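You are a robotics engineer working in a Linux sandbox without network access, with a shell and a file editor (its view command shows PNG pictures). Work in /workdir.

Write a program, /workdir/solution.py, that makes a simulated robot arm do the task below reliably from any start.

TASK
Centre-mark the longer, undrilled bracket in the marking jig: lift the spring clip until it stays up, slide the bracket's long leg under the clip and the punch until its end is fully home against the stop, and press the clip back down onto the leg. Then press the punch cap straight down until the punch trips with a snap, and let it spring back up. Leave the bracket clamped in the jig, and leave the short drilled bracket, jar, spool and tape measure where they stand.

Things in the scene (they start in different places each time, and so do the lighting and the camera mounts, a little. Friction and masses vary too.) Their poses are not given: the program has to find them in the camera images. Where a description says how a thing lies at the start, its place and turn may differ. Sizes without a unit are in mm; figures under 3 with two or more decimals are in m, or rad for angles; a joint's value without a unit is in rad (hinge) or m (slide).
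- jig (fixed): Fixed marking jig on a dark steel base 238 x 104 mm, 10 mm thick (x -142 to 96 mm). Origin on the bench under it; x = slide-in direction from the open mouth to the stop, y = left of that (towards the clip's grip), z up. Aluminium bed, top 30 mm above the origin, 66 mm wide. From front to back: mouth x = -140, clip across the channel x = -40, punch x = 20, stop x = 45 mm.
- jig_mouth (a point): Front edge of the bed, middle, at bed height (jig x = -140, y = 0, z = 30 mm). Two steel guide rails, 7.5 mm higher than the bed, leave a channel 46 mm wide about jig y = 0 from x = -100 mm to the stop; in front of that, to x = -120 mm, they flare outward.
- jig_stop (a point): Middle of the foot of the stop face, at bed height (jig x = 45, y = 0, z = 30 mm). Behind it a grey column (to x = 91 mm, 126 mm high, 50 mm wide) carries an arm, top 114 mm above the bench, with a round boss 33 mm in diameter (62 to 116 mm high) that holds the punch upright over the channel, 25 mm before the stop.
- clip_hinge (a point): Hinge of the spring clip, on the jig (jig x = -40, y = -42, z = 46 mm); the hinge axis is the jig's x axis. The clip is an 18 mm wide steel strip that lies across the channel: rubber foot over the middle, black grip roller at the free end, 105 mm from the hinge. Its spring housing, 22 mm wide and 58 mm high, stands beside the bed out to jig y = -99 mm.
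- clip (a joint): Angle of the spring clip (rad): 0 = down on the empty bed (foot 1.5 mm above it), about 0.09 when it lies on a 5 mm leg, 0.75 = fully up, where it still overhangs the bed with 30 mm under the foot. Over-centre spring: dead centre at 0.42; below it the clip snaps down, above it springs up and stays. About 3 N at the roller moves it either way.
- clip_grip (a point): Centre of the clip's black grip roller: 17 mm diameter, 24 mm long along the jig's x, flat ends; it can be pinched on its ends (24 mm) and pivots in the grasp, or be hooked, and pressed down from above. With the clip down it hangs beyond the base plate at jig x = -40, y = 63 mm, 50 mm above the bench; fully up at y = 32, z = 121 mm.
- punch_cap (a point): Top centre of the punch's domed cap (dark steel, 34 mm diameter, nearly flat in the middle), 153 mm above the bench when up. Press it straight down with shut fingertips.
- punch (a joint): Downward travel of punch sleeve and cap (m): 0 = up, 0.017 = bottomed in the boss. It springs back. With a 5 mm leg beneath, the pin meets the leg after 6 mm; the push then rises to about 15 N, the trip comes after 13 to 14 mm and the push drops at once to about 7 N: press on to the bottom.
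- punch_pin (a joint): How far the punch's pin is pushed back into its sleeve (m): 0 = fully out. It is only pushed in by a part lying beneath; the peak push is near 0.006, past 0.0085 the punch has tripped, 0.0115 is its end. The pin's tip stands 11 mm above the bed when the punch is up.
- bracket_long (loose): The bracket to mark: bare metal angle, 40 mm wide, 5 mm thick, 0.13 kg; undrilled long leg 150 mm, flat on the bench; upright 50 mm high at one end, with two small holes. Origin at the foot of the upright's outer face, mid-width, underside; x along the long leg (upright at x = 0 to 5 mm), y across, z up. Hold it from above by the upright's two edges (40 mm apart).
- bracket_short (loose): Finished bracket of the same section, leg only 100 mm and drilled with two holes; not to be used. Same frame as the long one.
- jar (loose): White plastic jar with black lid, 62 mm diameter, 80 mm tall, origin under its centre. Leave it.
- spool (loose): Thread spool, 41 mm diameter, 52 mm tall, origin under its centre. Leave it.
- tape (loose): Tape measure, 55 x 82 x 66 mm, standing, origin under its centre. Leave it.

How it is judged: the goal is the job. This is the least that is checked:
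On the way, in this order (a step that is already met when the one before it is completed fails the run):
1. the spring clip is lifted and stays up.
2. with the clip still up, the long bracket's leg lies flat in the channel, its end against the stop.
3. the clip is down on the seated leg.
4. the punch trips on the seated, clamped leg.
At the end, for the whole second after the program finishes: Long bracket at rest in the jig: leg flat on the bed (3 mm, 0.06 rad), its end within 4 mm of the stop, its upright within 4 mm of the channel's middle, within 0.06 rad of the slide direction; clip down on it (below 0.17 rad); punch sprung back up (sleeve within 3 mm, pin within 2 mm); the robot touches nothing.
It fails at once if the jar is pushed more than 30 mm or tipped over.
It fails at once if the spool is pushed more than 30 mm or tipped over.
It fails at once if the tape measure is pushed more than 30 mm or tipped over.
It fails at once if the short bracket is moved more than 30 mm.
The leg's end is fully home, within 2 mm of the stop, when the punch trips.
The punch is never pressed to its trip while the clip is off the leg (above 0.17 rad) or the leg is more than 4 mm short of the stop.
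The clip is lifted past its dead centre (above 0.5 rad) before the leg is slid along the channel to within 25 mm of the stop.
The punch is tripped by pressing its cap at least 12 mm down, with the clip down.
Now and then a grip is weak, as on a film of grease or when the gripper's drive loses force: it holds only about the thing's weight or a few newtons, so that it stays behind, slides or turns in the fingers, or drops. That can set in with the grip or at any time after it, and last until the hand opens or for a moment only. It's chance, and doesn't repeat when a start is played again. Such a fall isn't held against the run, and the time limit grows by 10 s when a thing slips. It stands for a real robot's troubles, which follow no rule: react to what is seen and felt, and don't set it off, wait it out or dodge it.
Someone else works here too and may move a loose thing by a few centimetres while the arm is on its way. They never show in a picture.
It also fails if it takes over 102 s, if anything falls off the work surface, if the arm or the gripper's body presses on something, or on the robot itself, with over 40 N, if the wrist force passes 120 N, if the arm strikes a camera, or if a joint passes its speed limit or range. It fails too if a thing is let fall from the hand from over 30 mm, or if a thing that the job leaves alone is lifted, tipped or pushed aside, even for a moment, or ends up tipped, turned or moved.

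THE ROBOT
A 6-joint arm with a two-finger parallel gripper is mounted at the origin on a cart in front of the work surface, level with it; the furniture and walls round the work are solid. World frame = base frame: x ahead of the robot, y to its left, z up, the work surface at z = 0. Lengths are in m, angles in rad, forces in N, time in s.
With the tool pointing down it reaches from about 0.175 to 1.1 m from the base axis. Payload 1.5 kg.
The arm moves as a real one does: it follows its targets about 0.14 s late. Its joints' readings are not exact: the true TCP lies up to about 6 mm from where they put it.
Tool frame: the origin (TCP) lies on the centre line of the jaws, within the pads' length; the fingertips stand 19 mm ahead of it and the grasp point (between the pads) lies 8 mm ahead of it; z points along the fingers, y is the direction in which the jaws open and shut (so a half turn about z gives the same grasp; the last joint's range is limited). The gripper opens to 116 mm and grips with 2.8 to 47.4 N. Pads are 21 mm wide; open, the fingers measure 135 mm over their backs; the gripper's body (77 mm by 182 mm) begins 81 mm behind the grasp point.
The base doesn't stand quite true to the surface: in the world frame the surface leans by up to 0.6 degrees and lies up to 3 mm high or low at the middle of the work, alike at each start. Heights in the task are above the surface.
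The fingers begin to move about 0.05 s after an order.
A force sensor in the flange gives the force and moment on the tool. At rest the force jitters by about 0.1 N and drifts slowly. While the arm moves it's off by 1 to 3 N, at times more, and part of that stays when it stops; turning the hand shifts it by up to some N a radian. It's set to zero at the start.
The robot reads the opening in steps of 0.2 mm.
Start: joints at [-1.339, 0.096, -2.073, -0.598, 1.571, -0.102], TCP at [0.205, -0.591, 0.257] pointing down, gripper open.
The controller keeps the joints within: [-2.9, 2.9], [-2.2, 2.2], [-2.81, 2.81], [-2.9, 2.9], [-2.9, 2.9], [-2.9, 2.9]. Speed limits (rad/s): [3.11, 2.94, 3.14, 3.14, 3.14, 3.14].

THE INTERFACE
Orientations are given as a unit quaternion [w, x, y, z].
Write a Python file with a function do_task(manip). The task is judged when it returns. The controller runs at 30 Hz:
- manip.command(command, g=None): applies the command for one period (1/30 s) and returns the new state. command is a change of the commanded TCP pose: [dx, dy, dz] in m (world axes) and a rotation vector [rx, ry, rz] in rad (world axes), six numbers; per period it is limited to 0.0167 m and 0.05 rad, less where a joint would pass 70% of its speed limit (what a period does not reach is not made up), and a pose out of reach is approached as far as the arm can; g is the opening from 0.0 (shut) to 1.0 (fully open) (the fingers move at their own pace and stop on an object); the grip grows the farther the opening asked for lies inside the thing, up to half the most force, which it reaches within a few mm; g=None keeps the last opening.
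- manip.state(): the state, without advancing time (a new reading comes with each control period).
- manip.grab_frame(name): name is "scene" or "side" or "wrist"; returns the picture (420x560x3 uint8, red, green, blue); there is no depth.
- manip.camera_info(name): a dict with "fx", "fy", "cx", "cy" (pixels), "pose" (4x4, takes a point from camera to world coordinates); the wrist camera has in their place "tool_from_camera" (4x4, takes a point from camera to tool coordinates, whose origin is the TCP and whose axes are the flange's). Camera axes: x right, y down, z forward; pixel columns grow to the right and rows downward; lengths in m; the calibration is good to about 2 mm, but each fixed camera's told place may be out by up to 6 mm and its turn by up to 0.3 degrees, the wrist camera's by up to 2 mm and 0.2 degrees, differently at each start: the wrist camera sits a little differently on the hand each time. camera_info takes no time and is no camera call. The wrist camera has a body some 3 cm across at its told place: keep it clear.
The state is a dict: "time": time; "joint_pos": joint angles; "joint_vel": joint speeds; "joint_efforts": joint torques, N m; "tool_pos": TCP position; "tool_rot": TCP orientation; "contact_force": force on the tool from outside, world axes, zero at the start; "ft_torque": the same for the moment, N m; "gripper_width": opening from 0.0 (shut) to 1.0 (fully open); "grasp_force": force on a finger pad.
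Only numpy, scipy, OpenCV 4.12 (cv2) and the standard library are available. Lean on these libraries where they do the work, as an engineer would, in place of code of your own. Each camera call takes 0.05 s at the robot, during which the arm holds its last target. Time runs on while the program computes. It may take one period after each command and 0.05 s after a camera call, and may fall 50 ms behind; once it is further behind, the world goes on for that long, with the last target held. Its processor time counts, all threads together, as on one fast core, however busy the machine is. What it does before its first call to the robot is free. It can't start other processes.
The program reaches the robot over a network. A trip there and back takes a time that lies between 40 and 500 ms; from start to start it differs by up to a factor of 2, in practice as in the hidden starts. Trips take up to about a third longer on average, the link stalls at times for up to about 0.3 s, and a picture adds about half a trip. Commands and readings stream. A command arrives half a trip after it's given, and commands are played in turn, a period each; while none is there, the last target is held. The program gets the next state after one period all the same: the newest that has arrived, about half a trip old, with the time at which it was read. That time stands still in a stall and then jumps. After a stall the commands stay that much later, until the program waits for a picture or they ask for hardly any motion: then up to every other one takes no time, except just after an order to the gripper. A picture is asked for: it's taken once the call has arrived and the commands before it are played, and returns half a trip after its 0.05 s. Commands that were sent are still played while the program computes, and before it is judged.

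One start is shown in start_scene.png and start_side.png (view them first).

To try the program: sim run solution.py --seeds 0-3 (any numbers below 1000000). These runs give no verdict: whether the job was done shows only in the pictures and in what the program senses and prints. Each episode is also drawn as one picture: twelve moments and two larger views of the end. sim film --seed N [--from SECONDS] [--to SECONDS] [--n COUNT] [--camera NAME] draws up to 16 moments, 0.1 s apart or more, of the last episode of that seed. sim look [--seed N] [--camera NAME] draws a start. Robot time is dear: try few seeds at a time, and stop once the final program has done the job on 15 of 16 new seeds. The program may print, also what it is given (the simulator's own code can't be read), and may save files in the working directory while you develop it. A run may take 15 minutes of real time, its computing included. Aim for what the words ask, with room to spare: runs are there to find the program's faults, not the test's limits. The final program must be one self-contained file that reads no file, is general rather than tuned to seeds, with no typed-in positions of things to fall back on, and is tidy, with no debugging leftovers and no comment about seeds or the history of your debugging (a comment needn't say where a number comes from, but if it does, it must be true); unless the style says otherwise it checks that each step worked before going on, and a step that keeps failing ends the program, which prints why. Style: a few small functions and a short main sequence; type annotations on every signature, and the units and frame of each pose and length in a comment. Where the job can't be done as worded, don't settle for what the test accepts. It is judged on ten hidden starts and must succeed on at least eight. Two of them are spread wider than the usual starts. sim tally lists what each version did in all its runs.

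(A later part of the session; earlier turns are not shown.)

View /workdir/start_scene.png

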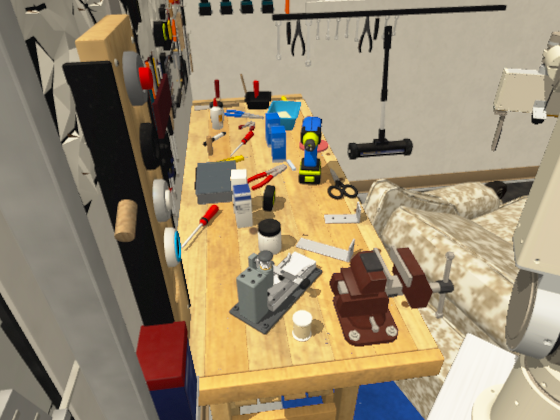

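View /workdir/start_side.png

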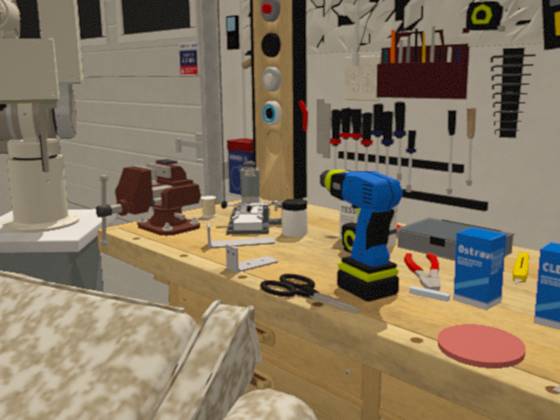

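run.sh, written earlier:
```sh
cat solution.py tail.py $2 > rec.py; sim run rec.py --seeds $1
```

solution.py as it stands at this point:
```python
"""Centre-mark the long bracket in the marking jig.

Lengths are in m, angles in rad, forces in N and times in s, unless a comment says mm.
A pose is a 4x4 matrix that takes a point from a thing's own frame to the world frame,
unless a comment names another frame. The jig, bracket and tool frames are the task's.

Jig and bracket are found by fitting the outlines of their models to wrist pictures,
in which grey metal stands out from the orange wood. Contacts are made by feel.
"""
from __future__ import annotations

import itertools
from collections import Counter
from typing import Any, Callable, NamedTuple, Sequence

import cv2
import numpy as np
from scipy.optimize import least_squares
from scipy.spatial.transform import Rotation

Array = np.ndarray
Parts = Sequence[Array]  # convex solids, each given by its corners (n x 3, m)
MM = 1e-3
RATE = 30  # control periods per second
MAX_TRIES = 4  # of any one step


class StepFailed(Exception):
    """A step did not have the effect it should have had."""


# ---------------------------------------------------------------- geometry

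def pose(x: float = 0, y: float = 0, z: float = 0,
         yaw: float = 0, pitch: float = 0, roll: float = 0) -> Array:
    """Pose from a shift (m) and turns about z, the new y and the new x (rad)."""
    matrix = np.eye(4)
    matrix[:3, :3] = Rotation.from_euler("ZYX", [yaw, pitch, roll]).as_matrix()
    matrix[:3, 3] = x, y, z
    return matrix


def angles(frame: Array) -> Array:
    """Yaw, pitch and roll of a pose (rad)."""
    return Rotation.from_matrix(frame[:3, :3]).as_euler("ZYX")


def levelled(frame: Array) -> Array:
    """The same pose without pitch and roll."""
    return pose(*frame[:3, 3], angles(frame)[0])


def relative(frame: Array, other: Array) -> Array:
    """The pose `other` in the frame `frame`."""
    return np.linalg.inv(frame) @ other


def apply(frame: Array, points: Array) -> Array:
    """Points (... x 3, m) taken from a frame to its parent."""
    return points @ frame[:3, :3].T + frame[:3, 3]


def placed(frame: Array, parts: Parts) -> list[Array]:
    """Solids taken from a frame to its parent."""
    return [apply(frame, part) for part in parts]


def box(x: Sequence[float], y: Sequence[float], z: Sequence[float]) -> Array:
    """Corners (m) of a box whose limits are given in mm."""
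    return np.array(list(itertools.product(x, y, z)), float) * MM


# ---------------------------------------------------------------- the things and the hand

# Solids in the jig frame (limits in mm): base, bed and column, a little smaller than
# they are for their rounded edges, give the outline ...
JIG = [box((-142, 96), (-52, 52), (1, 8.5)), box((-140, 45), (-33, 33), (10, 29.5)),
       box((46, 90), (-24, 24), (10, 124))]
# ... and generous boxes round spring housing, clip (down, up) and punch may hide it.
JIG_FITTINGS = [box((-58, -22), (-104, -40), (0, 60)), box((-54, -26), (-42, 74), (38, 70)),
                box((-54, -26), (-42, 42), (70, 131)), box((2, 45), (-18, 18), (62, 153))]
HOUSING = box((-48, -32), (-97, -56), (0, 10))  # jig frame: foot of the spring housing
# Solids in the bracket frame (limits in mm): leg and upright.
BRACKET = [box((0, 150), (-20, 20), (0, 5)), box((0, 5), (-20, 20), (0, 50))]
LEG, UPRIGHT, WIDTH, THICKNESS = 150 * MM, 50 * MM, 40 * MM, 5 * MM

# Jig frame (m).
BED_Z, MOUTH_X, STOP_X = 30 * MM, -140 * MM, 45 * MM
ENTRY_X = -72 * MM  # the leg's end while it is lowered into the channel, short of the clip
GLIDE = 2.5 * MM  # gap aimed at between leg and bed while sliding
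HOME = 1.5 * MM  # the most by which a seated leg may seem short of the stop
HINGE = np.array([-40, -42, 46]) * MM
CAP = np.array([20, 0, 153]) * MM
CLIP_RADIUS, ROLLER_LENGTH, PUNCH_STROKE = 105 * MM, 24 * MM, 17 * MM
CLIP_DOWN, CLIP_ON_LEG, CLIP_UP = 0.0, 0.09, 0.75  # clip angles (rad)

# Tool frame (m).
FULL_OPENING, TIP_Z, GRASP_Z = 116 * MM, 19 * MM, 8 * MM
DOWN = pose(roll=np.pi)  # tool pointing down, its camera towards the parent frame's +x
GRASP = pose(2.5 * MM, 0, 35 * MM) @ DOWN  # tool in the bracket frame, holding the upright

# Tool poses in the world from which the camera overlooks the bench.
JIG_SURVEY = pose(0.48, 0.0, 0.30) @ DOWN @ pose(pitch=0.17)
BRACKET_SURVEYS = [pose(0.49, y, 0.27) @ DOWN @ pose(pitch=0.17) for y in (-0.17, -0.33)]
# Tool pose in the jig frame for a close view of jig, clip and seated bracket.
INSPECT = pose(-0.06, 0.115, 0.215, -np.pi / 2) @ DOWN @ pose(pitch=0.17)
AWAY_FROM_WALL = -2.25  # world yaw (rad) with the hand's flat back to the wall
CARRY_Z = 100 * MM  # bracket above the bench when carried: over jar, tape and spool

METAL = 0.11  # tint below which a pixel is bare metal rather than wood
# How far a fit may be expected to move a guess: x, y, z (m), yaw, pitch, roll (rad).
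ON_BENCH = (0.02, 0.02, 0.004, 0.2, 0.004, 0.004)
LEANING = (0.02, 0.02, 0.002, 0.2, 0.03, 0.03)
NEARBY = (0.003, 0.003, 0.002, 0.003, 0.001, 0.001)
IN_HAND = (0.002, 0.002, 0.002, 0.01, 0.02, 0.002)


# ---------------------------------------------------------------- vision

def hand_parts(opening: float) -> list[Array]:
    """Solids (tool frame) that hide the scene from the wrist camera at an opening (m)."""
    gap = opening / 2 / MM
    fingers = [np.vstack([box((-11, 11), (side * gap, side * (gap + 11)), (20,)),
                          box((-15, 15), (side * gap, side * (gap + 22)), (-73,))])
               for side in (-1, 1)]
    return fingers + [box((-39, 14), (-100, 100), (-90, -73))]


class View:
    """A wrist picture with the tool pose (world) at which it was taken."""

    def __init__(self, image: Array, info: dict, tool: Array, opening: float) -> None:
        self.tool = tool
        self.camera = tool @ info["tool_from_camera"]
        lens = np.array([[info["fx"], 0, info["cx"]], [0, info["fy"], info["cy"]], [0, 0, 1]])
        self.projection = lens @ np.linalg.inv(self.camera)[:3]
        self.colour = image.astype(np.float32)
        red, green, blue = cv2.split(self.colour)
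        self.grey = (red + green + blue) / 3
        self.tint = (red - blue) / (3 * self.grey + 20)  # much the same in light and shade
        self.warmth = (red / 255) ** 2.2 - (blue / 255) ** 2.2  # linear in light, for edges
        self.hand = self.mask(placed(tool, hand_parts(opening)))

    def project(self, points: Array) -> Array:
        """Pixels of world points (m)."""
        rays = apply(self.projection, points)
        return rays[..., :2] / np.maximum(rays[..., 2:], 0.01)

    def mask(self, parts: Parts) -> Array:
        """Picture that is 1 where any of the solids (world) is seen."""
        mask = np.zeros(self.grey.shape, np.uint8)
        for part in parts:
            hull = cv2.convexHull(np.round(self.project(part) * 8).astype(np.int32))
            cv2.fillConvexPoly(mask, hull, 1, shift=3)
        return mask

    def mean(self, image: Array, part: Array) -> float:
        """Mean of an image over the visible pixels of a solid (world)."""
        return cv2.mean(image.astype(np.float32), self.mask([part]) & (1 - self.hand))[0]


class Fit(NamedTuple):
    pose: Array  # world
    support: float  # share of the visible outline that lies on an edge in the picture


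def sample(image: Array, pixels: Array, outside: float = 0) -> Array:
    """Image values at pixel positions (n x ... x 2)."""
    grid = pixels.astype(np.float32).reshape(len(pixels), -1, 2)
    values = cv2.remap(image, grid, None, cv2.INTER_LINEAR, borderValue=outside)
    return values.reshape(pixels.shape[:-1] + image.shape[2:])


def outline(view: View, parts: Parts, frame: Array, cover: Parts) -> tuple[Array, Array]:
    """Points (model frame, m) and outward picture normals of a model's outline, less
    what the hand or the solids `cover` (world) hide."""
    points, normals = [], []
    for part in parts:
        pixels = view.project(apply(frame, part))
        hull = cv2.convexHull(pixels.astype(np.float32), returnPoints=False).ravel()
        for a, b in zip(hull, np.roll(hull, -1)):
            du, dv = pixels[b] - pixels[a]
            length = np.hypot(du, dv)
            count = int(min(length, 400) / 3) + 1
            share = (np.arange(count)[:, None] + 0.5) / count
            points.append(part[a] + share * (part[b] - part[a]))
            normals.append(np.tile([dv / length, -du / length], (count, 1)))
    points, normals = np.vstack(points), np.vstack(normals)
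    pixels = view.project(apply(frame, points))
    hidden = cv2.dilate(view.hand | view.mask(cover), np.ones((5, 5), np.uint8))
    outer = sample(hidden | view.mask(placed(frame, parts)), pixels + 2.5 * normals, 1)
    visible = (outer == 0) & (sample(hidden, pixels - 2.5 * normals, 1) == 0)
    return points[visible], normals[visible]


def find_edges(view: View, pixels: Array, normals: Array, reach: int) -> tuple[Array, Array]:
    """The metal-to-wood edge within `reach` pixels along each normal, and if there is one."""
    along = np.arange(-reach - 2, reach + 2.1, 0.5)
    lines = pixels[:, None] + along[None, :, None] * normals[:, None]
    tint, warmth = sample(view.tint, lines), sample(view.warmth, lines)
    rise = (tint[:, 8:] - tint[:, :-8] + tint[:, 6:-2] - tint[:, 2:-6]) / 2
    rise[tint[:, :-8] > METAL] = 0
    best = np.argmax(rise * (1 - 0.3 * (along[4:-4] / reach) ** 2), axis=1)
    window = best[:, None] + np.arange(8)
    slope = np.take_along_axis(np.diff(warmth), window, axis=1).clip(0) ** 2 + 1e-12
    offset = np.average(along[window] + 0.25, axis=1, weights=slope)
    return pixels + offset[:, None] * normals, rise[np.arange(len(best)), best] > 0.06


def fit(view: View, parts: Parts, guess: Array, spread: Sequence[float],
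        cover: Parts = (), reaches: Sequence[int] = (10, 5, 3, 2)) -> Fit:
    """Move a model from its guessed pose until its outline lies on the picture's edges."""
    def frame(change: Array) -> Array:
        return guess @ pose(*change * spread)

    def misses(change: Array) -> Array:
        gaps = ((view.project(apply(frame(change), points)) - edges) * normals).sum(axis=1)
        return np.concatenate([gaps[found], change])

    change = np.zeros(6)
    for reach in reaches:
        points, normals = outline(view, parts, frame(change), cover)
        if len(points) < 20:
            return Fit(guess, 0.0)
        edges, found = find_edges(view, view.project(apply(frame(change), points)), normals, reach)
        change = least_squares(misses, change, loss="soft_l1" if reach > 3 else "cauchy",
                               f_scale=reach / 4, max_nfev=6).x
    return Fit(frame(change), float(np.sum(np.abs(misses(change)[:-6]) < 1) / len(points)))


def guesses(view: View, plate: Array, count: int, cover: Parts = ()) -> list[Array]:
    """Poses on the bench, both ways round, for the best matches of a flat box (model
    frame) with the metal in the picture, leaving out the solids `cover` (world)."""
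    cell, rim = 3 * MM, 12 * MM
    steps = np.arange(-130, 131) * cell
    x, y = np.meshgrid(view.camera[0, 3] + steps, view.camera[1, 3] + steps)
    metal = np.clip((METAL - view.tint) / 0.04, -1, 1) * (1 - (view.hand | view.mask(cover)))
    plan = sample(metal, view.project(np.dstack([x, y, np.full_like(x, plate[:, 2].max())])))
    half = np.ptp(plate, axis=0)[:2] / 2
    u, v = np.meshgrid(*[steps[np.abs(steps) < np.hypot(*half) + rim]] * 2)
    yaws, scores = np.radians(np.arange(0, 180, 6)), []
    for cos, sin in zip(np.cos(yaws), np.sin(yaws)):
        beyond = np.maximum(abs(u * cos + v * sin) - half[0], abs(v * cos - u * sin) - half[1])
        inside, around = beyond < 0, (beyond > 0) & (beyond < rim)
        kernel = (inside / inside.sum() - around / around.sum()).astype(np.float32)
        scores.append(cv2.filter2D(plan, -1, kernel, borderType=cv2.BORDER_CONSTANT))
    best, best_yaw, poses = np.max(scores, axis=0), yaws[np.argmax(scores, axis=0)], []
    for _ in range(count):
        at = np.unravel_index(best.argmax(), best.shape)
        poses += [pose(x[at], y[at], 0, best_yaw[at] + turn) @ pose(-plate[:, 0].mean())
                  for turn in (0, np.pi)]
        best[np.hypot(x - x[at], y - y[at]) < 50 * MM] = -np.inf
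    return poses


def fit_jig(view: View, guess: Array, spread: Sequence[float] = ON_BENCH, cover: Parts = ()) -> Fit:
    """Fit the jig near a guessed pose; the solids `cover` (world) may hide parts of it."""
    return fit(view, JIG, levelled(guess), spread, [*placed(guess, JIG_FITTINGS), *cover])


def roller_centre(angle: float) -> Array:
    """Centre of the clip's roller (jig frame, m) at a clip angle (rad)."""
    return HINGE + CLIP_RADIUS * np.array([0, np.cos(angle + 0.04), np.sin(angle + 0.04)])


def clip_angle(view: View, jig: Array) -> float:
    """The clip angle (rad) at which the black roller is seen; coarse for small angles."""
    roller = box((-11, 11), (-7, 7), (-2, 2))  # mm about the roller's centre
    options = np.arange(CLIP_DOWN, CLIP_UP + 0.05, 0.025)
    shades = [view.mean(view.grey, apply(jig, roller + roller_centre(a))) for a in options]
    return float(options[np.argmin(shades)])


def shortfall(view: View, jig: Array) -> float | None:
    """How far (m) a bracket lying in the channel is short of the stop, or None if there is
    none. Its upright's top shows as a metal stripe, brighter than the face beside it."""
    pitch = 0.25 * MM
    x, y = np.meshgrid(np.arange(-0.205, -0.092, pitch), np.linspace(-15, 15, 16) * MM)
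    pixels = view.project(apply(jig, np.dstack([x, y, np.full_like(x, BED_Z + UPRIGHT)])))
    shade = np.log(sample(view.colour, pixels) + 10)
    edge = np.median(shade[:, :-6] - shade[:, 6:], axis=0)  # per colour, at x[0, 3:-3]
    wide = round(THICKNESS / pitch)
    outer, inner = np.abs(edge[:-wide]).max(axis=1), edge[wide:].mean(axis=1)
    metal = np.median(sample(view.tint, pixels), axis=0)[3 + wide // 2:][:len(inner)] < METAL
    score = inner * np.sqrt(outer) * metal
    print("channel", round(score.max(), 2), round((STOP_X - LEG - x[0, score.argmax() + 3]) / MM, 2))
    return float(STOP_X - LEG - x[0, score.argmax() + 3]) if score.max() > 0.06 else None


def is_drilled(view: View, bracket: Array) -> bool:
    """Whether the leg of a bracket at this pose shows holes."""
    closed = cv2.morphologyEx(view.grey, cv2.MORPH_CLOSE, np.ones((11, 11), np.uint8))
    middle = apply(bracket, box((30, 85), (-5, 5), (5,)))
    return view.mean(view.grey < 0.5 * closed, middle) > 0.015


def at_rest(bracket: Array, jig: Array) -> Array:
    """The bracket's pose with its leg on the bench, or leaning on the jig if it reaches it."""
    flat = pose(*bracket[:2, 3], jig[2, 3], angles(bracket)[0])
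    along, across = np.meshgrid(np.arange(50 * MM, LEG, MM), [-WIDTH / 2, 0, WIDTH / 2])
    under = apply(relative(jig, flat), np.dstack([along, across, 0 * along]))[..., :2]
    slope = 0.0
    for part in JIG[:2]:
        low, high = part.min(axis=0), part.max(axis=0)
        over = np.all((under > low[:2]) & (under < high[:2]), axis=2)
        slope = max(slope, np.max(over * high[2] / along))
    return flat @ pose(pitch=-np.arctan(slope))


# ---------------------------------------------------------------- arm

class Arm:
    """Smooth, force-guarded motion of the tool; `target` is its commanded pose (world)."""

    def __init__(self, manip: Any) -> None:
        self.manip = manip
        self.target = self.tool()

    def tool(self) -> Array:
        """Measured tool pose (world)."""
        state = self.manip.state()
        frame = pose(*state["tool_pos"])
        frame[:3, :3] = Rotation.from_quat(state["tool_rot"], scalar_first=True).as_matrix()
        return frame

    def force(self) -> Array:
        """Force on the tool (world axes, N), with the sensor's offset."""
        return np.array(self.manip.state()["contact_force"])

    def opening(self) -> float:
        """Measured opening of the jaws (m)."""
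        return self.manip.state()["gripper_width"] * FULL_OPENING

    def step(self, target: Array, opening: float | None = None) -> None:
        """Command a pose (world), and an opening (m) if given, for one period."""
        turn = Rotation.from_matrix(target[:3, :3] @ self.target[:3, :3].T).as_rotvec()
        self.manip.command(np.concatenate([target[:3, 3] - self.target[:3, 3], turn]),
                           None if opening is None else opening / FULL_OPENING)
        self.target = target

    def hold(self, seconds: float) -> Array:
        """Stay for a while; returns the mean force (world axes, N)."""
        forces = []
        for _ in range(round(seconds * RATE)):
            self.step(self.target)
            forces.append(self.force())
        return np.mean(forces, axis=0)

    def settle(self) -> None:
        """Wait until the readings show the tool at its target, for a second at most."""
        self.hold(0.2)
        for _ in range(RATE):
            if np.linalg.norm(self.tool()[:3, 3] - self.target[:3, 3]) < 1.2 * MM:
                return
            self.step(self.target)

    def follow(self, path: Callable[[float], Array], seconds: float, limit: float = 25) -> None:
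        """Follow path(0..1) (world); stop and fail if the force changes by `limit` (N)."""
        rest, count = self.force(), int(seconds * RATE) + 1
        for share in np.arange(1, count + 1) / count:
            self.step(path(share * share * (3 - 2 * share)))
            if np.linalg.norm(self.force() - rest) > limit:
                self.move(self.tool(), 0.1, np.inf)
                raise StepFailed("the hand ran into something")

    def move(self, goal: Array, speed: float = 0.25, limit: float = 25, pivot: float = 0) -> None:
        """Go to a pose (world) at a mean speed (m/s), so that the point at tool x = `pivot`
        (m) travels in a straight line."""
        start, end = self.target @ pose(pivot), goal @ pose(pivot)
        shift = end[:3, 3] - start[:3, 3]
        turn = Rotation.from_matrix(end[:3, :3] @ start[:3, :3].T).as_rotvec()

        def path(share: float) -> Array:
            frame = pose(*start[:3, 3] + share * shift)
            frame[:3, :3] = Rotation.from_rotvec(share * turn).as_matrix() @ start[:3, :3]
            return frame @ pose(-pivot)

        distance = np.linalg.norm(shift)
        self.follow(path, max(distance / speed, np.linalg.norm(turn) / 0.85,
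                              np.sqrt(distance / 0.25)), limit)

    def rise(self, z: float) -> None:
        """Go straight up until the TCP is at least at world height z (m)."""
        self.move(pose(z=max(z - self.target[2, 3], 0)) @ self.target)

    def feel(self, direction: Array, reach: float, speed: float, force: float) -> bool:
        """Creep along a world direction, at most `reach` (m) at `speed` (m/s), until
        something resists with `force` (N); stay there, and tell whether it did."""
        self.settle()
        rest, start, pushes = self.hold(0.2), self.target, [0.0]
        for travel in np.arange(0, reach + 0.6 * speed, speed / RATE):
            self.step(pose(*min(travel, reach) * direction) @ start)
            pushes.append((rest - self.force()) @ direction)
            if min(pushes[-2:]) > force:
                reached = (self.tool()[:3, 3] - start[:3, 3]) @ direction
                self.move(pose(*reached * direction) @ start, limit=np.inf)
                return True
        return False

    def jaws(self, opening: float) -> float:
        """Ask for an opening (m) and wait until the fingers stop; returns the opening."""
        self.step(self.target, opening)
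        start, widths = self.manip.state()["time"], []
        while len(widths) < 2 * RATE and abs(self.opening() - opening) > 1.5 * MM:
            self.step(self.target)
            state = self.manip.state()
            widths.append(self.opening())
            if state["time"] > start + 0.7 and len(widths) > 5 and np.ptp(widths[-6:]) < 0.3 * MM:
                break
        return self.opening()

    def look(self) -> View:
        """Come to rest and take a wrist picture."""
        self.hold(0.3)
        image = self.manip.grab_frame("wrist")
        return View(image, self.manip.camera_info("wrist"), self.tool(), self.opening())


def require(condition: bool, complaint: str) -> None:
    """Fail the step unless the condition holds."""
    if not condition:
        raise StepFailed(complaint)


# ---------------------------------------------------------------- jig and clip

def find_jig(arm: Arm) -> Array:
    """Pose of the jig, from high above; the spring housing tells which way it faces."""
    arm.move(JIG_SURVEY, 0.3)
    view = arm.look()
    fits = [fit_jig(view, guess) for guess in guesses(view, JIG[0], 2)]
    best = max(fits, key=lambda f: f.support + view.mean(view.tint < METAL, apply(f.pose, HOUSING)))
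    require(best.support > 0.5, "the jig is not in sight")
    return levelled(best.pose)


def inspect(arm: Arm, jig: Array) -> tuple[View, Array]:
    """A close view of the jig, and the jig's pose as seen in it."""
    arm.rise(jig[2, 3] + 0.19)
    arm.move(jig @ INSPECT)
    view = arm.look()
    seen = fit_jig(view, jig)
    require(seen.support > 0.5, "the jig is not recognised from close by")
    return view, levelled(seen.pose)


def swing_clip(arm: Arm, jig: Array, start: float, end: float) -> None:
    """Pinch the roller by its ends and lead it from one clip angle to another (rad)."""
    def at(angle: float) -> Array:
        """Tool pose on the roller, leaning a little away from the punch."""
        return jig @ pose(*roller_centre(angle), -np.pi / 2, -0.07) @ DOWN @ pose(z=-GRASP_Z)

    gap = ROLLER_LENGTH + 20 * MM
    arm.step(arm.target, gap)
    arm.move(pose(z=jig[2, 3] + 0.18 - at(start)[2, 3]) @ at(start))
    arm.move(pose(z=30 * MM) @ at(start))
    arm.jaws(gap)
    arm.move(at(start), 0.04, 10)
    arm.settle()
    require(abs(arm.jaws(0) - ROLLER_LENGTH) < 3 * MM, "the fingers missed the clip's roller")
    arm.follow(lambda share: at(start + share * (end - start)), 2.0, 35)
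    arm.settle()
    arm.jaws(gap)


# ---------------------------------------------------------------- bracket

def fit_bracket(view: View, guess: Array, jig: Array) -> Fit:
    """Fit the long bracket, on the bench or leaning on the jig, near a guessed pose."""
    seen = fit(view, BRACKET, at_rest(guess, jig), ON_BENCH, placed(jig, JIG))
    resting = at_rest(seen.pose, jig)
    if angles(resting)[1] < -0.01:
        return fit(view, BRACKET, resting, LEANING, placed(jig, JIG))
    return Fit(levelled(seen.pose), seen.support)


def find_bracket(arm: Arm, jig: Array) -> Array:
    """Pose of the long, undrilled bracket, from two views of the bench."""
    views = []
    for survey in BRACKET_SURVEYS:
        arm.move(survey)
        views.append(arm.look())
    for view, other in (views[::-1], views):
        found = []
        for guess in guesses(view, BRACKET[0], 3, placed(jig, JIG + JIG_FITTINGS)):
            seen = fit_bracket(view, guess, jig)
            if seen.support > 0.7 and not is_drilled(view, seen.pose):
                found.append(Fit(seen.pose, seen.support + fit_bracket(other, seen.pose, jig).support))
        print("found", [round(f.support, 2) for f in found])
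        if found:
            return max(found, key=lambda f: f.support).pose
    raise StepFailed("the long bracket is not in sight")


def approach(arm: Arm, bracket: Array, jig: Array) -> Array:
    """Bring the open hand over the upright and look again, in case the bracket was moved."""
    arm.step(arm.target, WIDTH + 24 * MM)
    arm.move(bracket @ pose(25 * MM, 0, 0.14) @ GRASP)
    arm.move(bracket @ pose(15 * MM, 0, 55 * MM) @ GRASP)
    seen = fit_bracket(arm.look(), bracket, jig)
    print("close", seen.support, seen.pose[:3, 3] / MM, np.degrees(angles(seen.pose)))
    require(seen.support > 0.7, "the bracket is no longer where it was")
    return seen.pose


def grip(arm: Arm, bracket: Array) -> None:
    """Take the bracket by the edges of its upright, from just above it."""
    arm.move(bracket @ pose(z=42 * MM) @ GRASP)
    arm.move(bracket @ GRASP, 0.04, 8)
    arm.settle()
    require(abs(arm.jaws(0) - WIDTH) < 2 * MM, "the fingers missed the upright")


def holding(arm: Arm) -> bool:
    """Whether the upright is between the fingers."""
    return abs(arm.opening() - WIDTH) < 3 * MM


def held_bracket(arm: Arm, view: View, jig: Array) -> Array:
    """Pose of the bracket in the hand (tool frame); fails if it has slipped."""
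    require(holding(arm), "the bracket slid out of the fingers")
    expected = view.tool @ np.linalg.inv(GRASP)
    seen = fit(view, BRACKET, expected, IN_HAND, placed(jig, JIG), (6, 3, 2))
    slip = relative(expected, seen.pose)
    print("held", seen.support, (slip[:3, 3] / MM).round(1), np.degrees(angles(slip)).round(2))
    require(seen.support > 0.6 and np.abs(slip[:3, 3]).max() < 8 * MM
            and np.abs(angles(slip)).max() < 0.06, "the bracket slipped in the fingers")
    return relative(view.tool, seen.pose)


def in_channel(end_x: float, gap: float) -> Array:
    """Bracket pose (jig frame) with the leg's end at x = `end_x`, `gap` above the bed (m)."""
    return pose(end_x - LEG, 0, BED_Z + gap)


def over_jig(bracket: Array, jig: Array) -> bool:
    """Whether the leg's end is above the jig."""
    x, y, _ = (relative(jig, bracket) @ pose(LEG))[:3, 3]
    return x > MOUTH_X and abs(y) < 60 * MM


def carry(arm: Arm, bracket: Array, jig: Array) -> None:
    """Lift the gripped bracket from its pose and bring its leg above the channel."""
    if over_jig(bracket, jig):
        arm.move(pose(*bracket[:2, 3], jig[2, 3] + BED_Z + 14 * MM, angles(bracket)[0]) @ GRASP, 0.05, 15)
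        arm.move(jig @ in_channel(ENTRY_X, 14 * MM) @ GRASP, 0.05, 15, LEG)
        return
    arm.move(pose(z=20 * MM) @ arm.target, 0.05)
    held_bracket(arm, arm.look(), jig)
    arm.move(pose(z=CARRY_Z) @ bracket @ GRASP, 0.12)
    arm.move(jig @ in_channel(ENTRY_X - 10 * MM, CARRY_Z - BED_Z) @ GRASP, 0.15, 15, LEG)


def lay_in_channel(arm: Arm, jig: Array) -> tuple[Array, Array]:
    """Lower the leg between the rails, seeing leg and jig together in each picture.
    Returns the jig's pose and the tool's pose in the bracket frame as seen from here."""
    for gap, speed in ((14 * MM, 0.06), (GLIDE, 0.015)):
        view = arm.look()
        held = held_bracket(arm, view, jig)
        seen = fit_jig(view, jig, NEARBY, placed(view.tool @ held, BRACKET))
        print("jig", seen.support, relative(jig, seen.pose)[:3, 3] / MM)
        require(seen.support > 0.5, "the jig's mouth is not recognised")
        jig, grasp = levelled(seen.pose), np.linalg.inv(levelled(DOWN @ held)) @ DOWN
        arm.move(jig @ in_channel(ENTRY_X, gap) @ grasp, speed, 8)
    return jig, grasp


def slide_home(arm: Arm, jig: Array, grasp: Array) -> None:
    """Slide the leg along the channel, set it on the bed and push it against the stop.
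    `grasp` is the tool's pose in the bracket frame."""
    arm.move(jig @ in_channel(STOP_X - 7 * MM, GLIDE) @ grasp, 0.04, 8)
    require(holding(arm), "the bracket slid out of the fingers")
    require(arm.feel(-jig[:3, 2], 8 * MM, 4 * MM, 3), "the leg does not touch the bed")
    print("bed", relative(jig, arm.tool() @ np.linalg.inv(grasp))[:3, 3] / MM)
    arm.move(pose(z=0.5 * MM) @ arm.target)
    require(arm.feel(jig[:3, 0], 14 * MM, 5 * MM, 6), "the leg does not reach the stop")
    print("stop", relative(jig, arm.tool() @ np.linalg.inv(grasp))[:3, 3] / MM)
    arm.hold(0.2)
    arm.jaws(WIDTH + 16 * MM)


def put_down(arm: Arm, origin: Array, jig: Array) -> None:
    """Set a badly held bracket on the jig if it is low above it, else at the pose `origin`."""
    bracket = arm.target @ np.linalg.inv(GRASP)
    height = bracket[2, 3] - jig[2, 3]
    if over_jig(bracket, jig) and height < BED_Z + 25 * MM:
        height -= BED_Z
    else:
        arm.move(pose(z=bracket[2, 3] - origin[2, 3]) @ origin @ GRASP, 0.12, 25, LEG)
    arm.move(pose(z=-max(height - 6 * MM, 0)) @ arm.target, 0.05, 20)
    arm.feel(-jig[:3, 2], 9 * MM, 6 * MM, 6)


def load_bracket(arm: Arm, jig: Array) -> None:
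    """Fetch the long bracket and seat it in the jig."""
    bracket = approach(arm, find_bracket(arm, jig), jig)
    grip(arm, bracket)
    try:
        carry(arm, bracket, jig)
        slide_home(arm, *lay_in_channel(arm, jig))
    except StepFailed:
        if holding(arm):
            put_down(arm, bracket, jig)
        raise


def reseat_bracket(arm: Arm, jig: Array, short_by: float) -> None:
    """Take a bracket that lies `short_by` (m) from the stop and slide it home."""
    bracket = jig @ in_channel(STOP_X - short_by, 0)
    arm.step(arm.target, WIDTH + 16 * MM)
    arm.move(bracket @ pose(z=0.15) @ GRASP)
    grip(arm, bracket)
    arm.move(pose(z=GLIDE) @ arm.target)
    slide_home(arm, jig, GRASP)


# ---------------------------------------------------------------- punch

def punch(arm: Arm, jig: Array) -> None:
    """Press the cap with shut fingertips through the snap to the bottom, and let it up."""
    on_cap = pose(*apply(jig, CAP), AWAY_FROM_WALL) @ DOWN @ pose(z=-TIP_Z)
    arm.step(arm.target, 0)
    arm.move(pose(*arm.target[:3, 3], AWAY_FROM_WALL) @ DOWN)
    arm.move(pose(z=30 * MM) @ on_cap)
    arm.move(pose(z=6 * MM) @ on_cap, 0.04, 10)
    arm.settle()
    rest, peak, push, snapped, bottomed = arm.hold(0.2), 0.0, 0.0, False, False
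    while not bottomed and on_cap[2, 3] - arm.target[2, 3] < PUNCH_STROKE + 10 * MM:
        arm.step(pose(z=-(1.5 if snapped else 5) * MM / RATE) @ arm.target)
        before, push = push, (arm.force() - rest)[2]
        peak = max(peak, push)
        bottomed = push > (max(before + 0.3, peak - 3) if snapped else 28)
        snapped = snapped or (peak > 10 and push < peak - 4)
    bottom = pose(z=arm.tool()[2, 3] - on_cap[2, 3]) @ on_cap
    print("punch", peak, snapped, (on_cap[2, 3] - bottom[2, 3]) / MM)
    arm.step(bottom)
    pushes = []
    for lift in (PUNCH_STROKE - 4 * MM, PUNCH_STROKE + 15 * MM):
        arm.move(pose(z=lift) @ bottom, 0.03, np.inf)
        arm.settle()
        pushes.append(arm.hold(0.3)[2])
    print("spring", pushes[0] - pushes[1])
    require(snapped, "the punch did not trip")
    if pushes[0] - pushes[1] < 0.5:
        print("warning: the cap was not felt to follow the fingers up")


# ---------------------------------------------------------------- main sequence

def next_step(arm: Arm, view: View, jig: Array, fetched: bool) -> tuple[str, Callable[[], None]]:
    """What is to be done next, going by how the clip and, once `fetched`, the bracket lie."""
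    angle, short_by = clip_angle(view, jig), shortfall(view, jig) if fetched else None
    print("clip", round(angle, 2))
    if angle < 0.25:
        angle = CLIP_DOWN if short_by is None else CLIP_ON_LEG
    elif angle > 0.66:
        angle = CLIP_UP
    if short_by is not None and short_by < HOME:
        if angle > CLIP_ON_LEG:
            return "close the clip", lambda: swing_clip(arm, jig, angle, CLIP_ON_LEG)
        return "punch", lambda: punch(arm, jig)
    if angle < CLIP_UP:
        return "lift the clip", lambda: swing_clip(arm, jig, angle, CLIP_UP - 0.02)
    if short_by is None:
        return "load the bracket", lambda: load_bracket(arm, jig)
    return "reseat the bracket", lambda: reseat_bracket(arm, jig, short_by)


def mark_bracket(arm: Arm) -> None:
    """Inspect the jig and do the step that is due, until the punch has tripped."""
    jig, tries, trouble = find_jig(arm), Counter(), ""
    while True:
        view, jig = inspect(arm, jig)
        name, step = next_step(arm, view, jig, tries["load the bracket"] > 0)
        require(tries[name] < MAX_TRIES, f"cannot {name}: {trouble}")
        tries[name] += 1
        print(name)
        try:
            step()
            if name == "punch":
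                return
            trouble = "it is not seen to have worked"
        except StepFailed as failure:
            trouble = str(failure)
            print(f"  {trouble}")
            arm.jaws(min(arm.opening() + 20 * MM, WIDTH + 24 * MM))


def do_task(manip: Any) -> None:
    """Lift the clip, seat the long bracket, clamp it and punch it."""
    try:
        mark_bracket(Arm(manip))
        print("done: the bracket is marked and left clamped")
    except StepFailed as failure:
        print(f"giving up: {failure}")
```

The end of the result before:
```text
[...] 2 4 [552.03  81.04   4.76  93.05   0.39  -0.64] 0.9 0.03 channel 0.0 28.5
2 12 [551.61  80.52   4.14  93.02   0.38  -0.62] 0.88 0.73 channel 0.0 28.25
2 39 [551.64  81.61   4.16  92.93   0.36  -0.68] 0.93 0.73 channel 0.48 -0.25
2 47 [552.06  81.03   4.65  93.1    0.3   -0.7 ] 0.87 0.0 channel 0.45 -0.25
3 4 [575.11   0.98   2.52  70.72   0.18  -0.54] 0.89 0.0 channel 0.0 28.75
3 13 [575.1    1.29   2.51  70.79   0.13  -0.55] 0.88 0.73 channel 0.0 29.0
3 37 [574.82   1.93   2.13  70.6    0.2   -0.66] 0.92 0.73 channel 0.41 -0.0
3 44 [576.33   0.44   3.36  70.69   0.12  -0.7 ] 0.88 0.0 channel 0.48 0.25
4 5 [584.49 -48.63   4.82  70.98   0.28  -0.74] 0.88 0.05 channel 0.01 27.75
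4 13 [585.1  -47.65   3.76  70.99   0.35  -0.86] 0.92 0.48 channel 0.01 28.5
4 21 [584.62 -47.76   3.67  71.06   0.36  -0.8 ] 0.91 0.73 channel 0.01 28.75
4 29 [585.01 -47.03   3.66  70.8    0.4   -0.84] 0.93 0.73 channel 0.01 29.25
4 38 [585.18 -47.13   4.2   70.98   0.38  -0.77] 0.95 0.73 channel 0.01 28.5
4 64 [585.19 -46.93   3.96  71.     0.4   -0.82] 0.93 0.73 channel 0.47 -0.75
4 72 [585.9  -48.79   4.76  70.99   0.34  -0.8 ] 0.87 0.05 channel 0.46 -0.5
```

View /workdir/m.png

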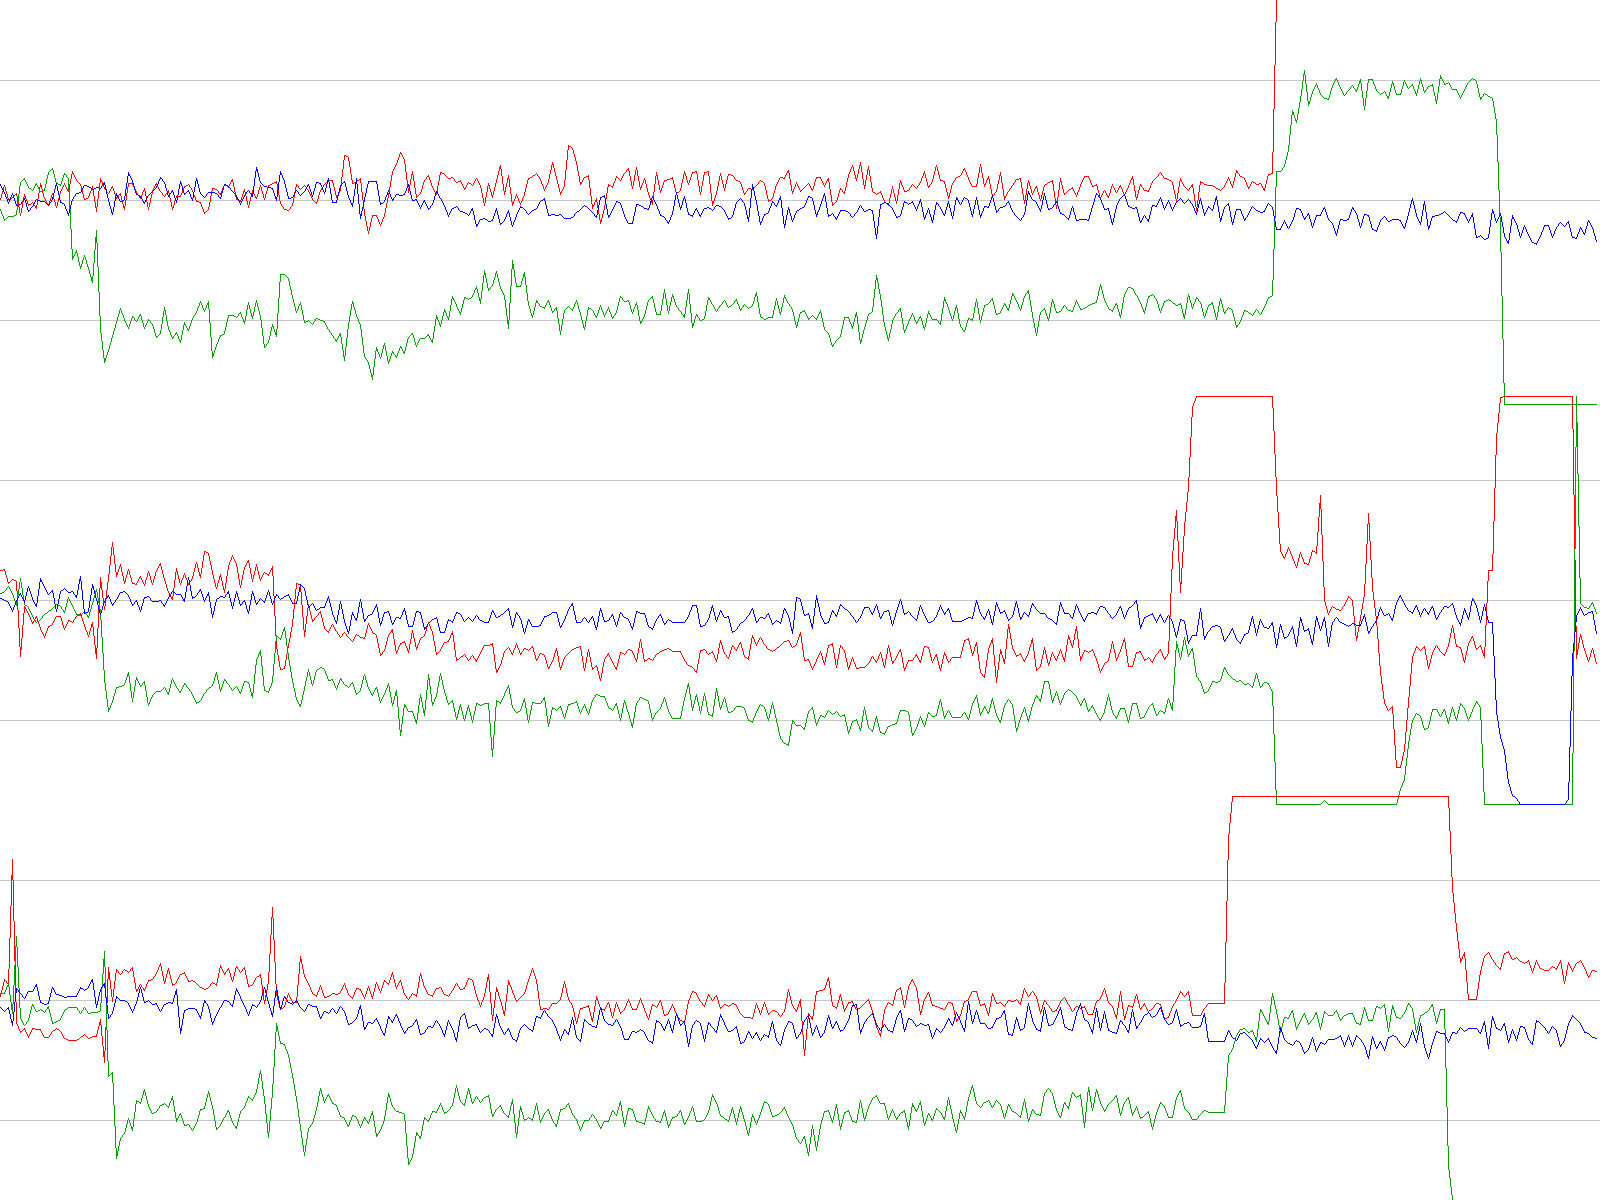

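```bash
cd /workdir; python3 - <<'E'
s=open('solution.py').read()
def rep(a,b):
    global s
    assert s.count(a)==1,a
    s=s.replace(a,b)
rep("import Counter","import Counter, deque")
rep('''        self.target = self.tool()

''','''        self.target = self.tool()
        self.moments = deque([0.0], maxlen=6)  # latest moments about the jaws' axis (N m)

''')
rep('''        self.manip.command(np.concatenate([target[:3, 3] - self.target[:3, 3], turn]),
                           None if opening is None else opening / FULL_OPENING)
        self.target = target
''','''        state = self.manip.command(np.concatenate([target[:3, 3] - self.target[:3, 3], turn]),
                                   None if opening is None else opening / FULL_OPENING)
        self.target = target
        self.moments.append(state["ft_torque"] @ self.tool()[:3, 1])
''')
a=s.index('    def follow');b=s.index('        start, end = self.target @ pose(pivot)')
s=s[:a]+'''    def follow(self, path: Callable[[float], Array], seconds: float,
               limit: float, twist: float = np.inf) -> None:
        """Follow path(0..1) (world). Stop and fail if the force changes by `limit` (N) or
        the moment about the jaws' axis by `twist` (N m)."""
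        rest, moment, count = self.force(), np.mean(self.moments), int(seconds * RATE) + 1
        for share in np.arange(1, count + 1) / count:
            self.step(path(share * share * (3 - 2 * share)))
            if (np.linalg.norm(self.force() - rest) > limit
                    or abs(np.mean(self.moments) - moment) > twist):
                self.move(self.tool(), limit=np.inf)
                raise StepFailed("the hand felt an unexpected load")

    def move(self, goal: Array, speed: float = 0.25, limit: float = 25,
             pivot: float = 0, twist: float = np.inf) -> None:
        """Go to a pose (world) at a mean speed (m/s), guarded as in `follow`, so that the
        point at tool x = `pivot` (m) travels in a straight line."""
'''+s[b:]
rep("np.sqrt(distance / 0.25)), limit)","np.sqrt(distance / 0.25)), limit, twist)")
rep('''    arm.move(pose(z=20 * MM) @ arm.target, 0.05)
    held_bracket(arm, arm.look(), jig)
    arm.move(pose(z=CARRY_Z) @ bracket @ GRASP, 0.12)
    arm.move(jig @ in_channel(ENTRY_X - 10 * MM, CARRY_Z - BED_Z) @ GRASP, 0.15, 15, LEG)
''','''    for height in (20 * MM, CARRY_Z):
        arm.move(pose(z=height) @ bracket @ GRASP, 0.12)
        held_bracket(arm, arm.look(), jig)
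    goal = jig @ in_channel(ENTRY_X - 10 * MM, CARRY_Z - BED_Z) @ GRASP
    try:
        arm.move(goal, 0.15, 15, LEG, twist=0.05)  # the leg's weight gives about 0.08 N m
    except StepFailed:
        print("alarm")
        held_bracket(arm, arm.look(), jig)
        arm.move(goal, 0.15, 15, LEG)
''')
open('solution.py','w').write(s)
E
sed -i 's/k=len(_os.listdir(.\/workdir\/data.))/k=len(_os.listdir("\/workdir\/data"))/' tail.py; sh run.sh 10-14
```

```text
seed 10: ran (60.75 s, 1.04 s of it while the program computed)
  peaks (forces smoothed over 0.04 s; joint_speed as a share of its limit): {'wrist_N': 21.75, 'joint_speed': 0.42}
  printed:
    4.4 clip 0.0
    4.4 lift the clip
    12.9 clip 0.73
    12.9 load the bracket
    16.0 found [1.99, 1.84, 1.83, 1.46]
    18.0 close 0.9953703703703703 [ 413.16 -209.41    2.44] [30.85  0.    0.  ]
    21.4 held 1.0 [ 1.1  0.8 -1. ] [-0.55  0.14  0.  ]
    22.6 held 0.9710982658959537 [ 1.2  0.7 -0.7] [-0.53  0.31  0.  ]
    24.0 held 0.9915966386554622 [ 1.   0.7 -0.7] [-0.51  0.51 -0.  ]
    24.0 jig 0.9722222222222222 [-3.58  0.83 -1.41]
    25.5 held 1.0 [ 1.   0.7 -0.7] [-0.49  0.54 -0.  ]
    25.5 jig 0.9626168224299065 [-0.03 -0.6   0.15]
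    30.6 bed [-112.44   -0.75   31.11]
    34.5 stop [-104.09   -0.4    32.71]
    38.1 channel 0.45 0.25
    38.1 clip 0.73
    38.1 close the clip
    46.2 channel 0.37 -0.0
    46.2 clip 0.05
    46.2 punch
    56.2 punch 15.724428582727848 True 16.563968398082025
    59.3 spring 7.2514737584908096
    59.3 done: the bracket is marked and left clamped
    /workdir/data/r005_914.pk
seed 11: ran (78.66 s, 1.2 s of it while the program computed)
  peaks (forces smoothed over 0.04 s; joint_speed as a share of its limit): {'wrist_N': 22.14, 'joint_speed': 0.43}
  printed:
    4.5 clip 0.03
    4.5 lift the clip
    12.6 clip 0.73
    12.6 load the bracket
    15.7 found [1.97, 1.45]
    17.6 close 0.9615384615384616 [ 560.04 -360.01    5.13] [17.81  0.    0.  ]
    20.7 held 0.9792746113989638 [ 1.5 -1.4 -0.9] [ 1.    0.25 -0.  ]
    21.9 held 0.9792746113989638 [ 1.5 -1.4 -0.8] [ 1.01  0.32 -0.  ]
    23.5 alarm
    24.0 held 0.8201058201058201 [-0.9 -0.9 -1.2] [-2.36  8.36 -0.  ]
    28.1   the bracket slipped in the fingers
    31.3 channel 0.0 28.5
    31.3 clip 0.73
    31.3 load the bracket
    34.2 found [1.93, 1.48]
    36.1 close 0.9473684210526315 [ 563.92 -362.69    5.29] [15.24  0.    0.  ]
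    39.2 held 0.984375 [ 1.7 -1.4 -1.2] [ 1.64  0.31 -0.  ]
    40.4 held 0.9739583333333334 [ 1.7 -1.4 -1.2] [ 1.64  0.3  -0.  ]
    42.8 held 0.8629032258064516 [ 1.7 -1.4 -1.3] [ 1.59  0.14 -0.  ]
    42.8 jig 0.7333333333333333 [-0.59 -3.19 -0.5 ]
    44.3 held 0.8275862068965517 [ 2.  -1.4 -1.2] [1.59 0.14 0.  ]
    44.3 jig 0.8037383177570093 [-0.12  0.19 -0.61]
    49.2 bed [-112.4    -0.28   31.36]
    52.2 stop [-103.54   -0.35   33.2 ]
    55.8 channel 0.31 -0.75
    55.8 clip 0.73
    55.8 close the clip
    64.0 channel 0.2 -0.5
    64.0 clip 0.03
    64.0 punch
    74.1 punch 15.692722056449162 True 15.993853790006563
    77.3 spring 6.4749981880293195
    77.3 done: the bracket is marked and left clamped
    /workdir/data/r007_914.pk
seed 12: ran (91.68 s, 1.78 s of it while the program computed)
  peaks (forces smoothed over 0.04 s; joint_speed as a share of its limit): {'wrist_N': 21.84, 'joint_speed': 0.43}
  printed:
    4.4 clip 0.0
    4.4 lift the clip
    12.7 clip 0.73
    12.7 load the bracket
    15.9 found [1.32, 1.98]
    18.0 close 0.9904761904761905 [ 511.53 -184.43    6.14] [-8.39  0.    0.  ]
    21.2 held 0.984375 [ -1.2  -0.3 -22.6] [ 0.51 -0.22  0.  ]
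    24.2   the bracket slipped in the fingers
    26.8 channel 0.02 84.25
    26.8 clip 0.73
    26.8 load the bracket
    30.1 found [1.33, 1.97]
    32.2 close 0.9906103286384976 [ 512.69 -185.18    5.45] [-8.51  0.    0.  ]
    35.5 held 0.984375 [ -1.7  -0.3 -22. ] [ 0.53 -0.16  0.  ]
    38.5   the bracket slipped in the fingers
    41.1 channel 0.01 85.0
    41.1 clip 0.73
    41.1 load the bracket
    44.4 found [1.28, 1.95]
    46.4 close 1.0 [ 513.45 -185.75    6.03] [-8.69  0.    0.  ]
    49.9 held 0.9946236559139785 [ 0.5 -0.2 -1.5] [ 0.18 -0.   -0.  ]
    51.1 held 0.9946236559139785 [ 0.5 -0.2 -1.6] [ 0.16 -0.06 -0.  ]
    52.4 alarm
    52.9 held 0.956989247311828 [ 0.4 -0.2 -1.7] [ 0.16 -0.07 -0.  ]
    54.7 held 0.9915254237288136 [ 0.4 -0.2 -1.5] [ 0.14  0.07 -0.  ]
    54.7 jig 0.9714285714285714 [-0.5   1.29 -2.42]
    56.2 held 0.9818181818181818 [ 0.5 -0.2 -1.6] [ 0.11 -0.06 -0.  ]
    56.2 jig 0.9629629629629629 [ 0.1  -0.6   0.19]
    61.3 bed [-112.49   -0.54   30.94]
    65.1 stop [-104.09   -0.52   32.81]
    68.8 channel 0.28 -0.0
    68.8 clip 0.73
    68.8 close the clip
    76.1 channel 0.36 0.25
    76.1 clip 0.0
    76.1 punch
    87.1 punch 16.026309706816146 True 19.378409325006203
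    90.2 spring 6.939907570424183
    90.2 done: the bracket is marked and left clamped
    /workdir/data/r008_914.pk
seed 13: ran (61.75 s, 1.11 s of it while the program computed)
  peaks (forces smoothed over 0.04 s; joint_speed as a share of its limit): {'wrist_N': 25.82, 'joint_speed': 0.4}; upsets: ['bracket_long was moved 32 mm at 5.6 s']
  printed:
    4.5 clip 0.05
    4.5 lift the clip
    12.7 clip 0.73
    12.7 load the bracket
    15.8 found [1.98, 1.47]
    17.6 close 0.9903381642512077 [ 556.59 -367.76    6.66] [20.13  0.    0.  ]
    20.9 held 0.9792746113989638 [ 1.  -1.7 -1.4] [ 1.18  0.23 -0.01]
    22.2 held 0.9740932642487047 [ 1.1 -1.7 -1.3] [1.2  0.29 0.  ]
    24.2 held 0.7016129032258065 [ 0.9 -1.6 -1.4] [ 1.11  0.35 -0.  ]
    24.2 jig 0.9901960784313726 [ 1.69  0.75 -1.85]
    25.7 held 0.652542372881356 [ 0.8 -1.6 -1.8] [ 1.14  0.11 -0.  ]
    25.7 jig 0.9537037037037037 [-0.72 -1.61  0.55]
    30.9 bed [-112.57   -1.03   30.18]
    34.6 stop [-104.55   -1.9    30.2 ]
    38.2 channel 0.24 -0.25
    38.2 clip 0.73
    38.2 close the clip
    46.4 channel 0.28 -0.25
    46.4 clip 0.03
    46.4 punch
    57.2 punch 15.179517619935257 True 18.566190098172203
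    60.3 spring 7.572801547903502
    60.3 done: the bracket is marked and left clamped
    /workdir/data/r006_914.pk
seed 14: ran (79.63 s, 0.92 s of it while the program computed)
  peaks (forces smoothed over 0.04 s; joint_speed as a share of its limit): {'wrist_N': 44.82, 'joint_speed': 0.43}
  printed:
    4.0 clip 0.0
    4.0 lift the clip
    12.2 clip 0.73
    12.2 load the bracket
    15.4 found [1.99, 1.92]
    17.5 close 0.9903381642512077 [ 631.21 -293.26    6.71] [20.43  0.    0.  ]
    20.8 held 0.9736842105263158 [ 1.3 -1.  -1.7] [ 1.59 -0.05 -0.  ]
    22.0 held 0.9578947368421052 [ 1.3 -1.1 -1.4] [ 1.63  0.12 -0.  ]
    24.8 held 0.7377049180327869 [ 1.3 -0.9 -1.9] [ 1.54 -0.17 -0.  ]
    24.8 jig 0.9619047619047619 [-1.12 -1.55  1.06]
    26.4   the hand felt an unexpected load
    29.9 channel 0.02 21.5
    29.9 clip 0.73
    29.9 load the bracket
    33.0 found [1.92, 1.67]
    36.3 close 0.9753086419753086 [ 606.54 -163.45    3.96] [104.48 -12.29  -0.06]
    42.0 held 0.9821428571428571 [-0.1 -0.6 -0.7] [-0.02 -0.01 -0.  ]
    42.0 jig 0.9351851851851852 [-0.7  -2.27  1.09]
    42.7 held 0.981651376146789 [-0.2 -0.6 -0.7] [-0.02  0.05 -0.  ]
    42.7 jig 0.9636363636363636 [-0.41 -0.43  0.43]
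    48.3 bed [-112.86   -0.9    29.01]
    52.1 stop [-103.82   -1.56   29.  ]
    55.8 channel 0.32 -0.25
    55.8 clip 0.75
    55.8 close the clip
    63.9 channel 0.33 -0.25
    63.9 clip 0.05
    63.9 punch
    75.1 punch 15.493809554092612 True 17.536589690556962
    78.2 spring 7.192282432211877
    78.2 done: the bracket is marked and left clamped
    /workdir/data/r009_914.pk
seed 10 drawn, picture: /workdir/pics/film_11_10.png
seed 11 drawn, picture: /workdir/pics/film_11_11.png
seed 12 drawn, picture: /workdir/pics/film_11_12.png
seed 13 drawn, picture: /workdir/pics/film_11_13.png
seed 14 drawn, picture: /workdir/pics/film_11_14.png
5 run
```

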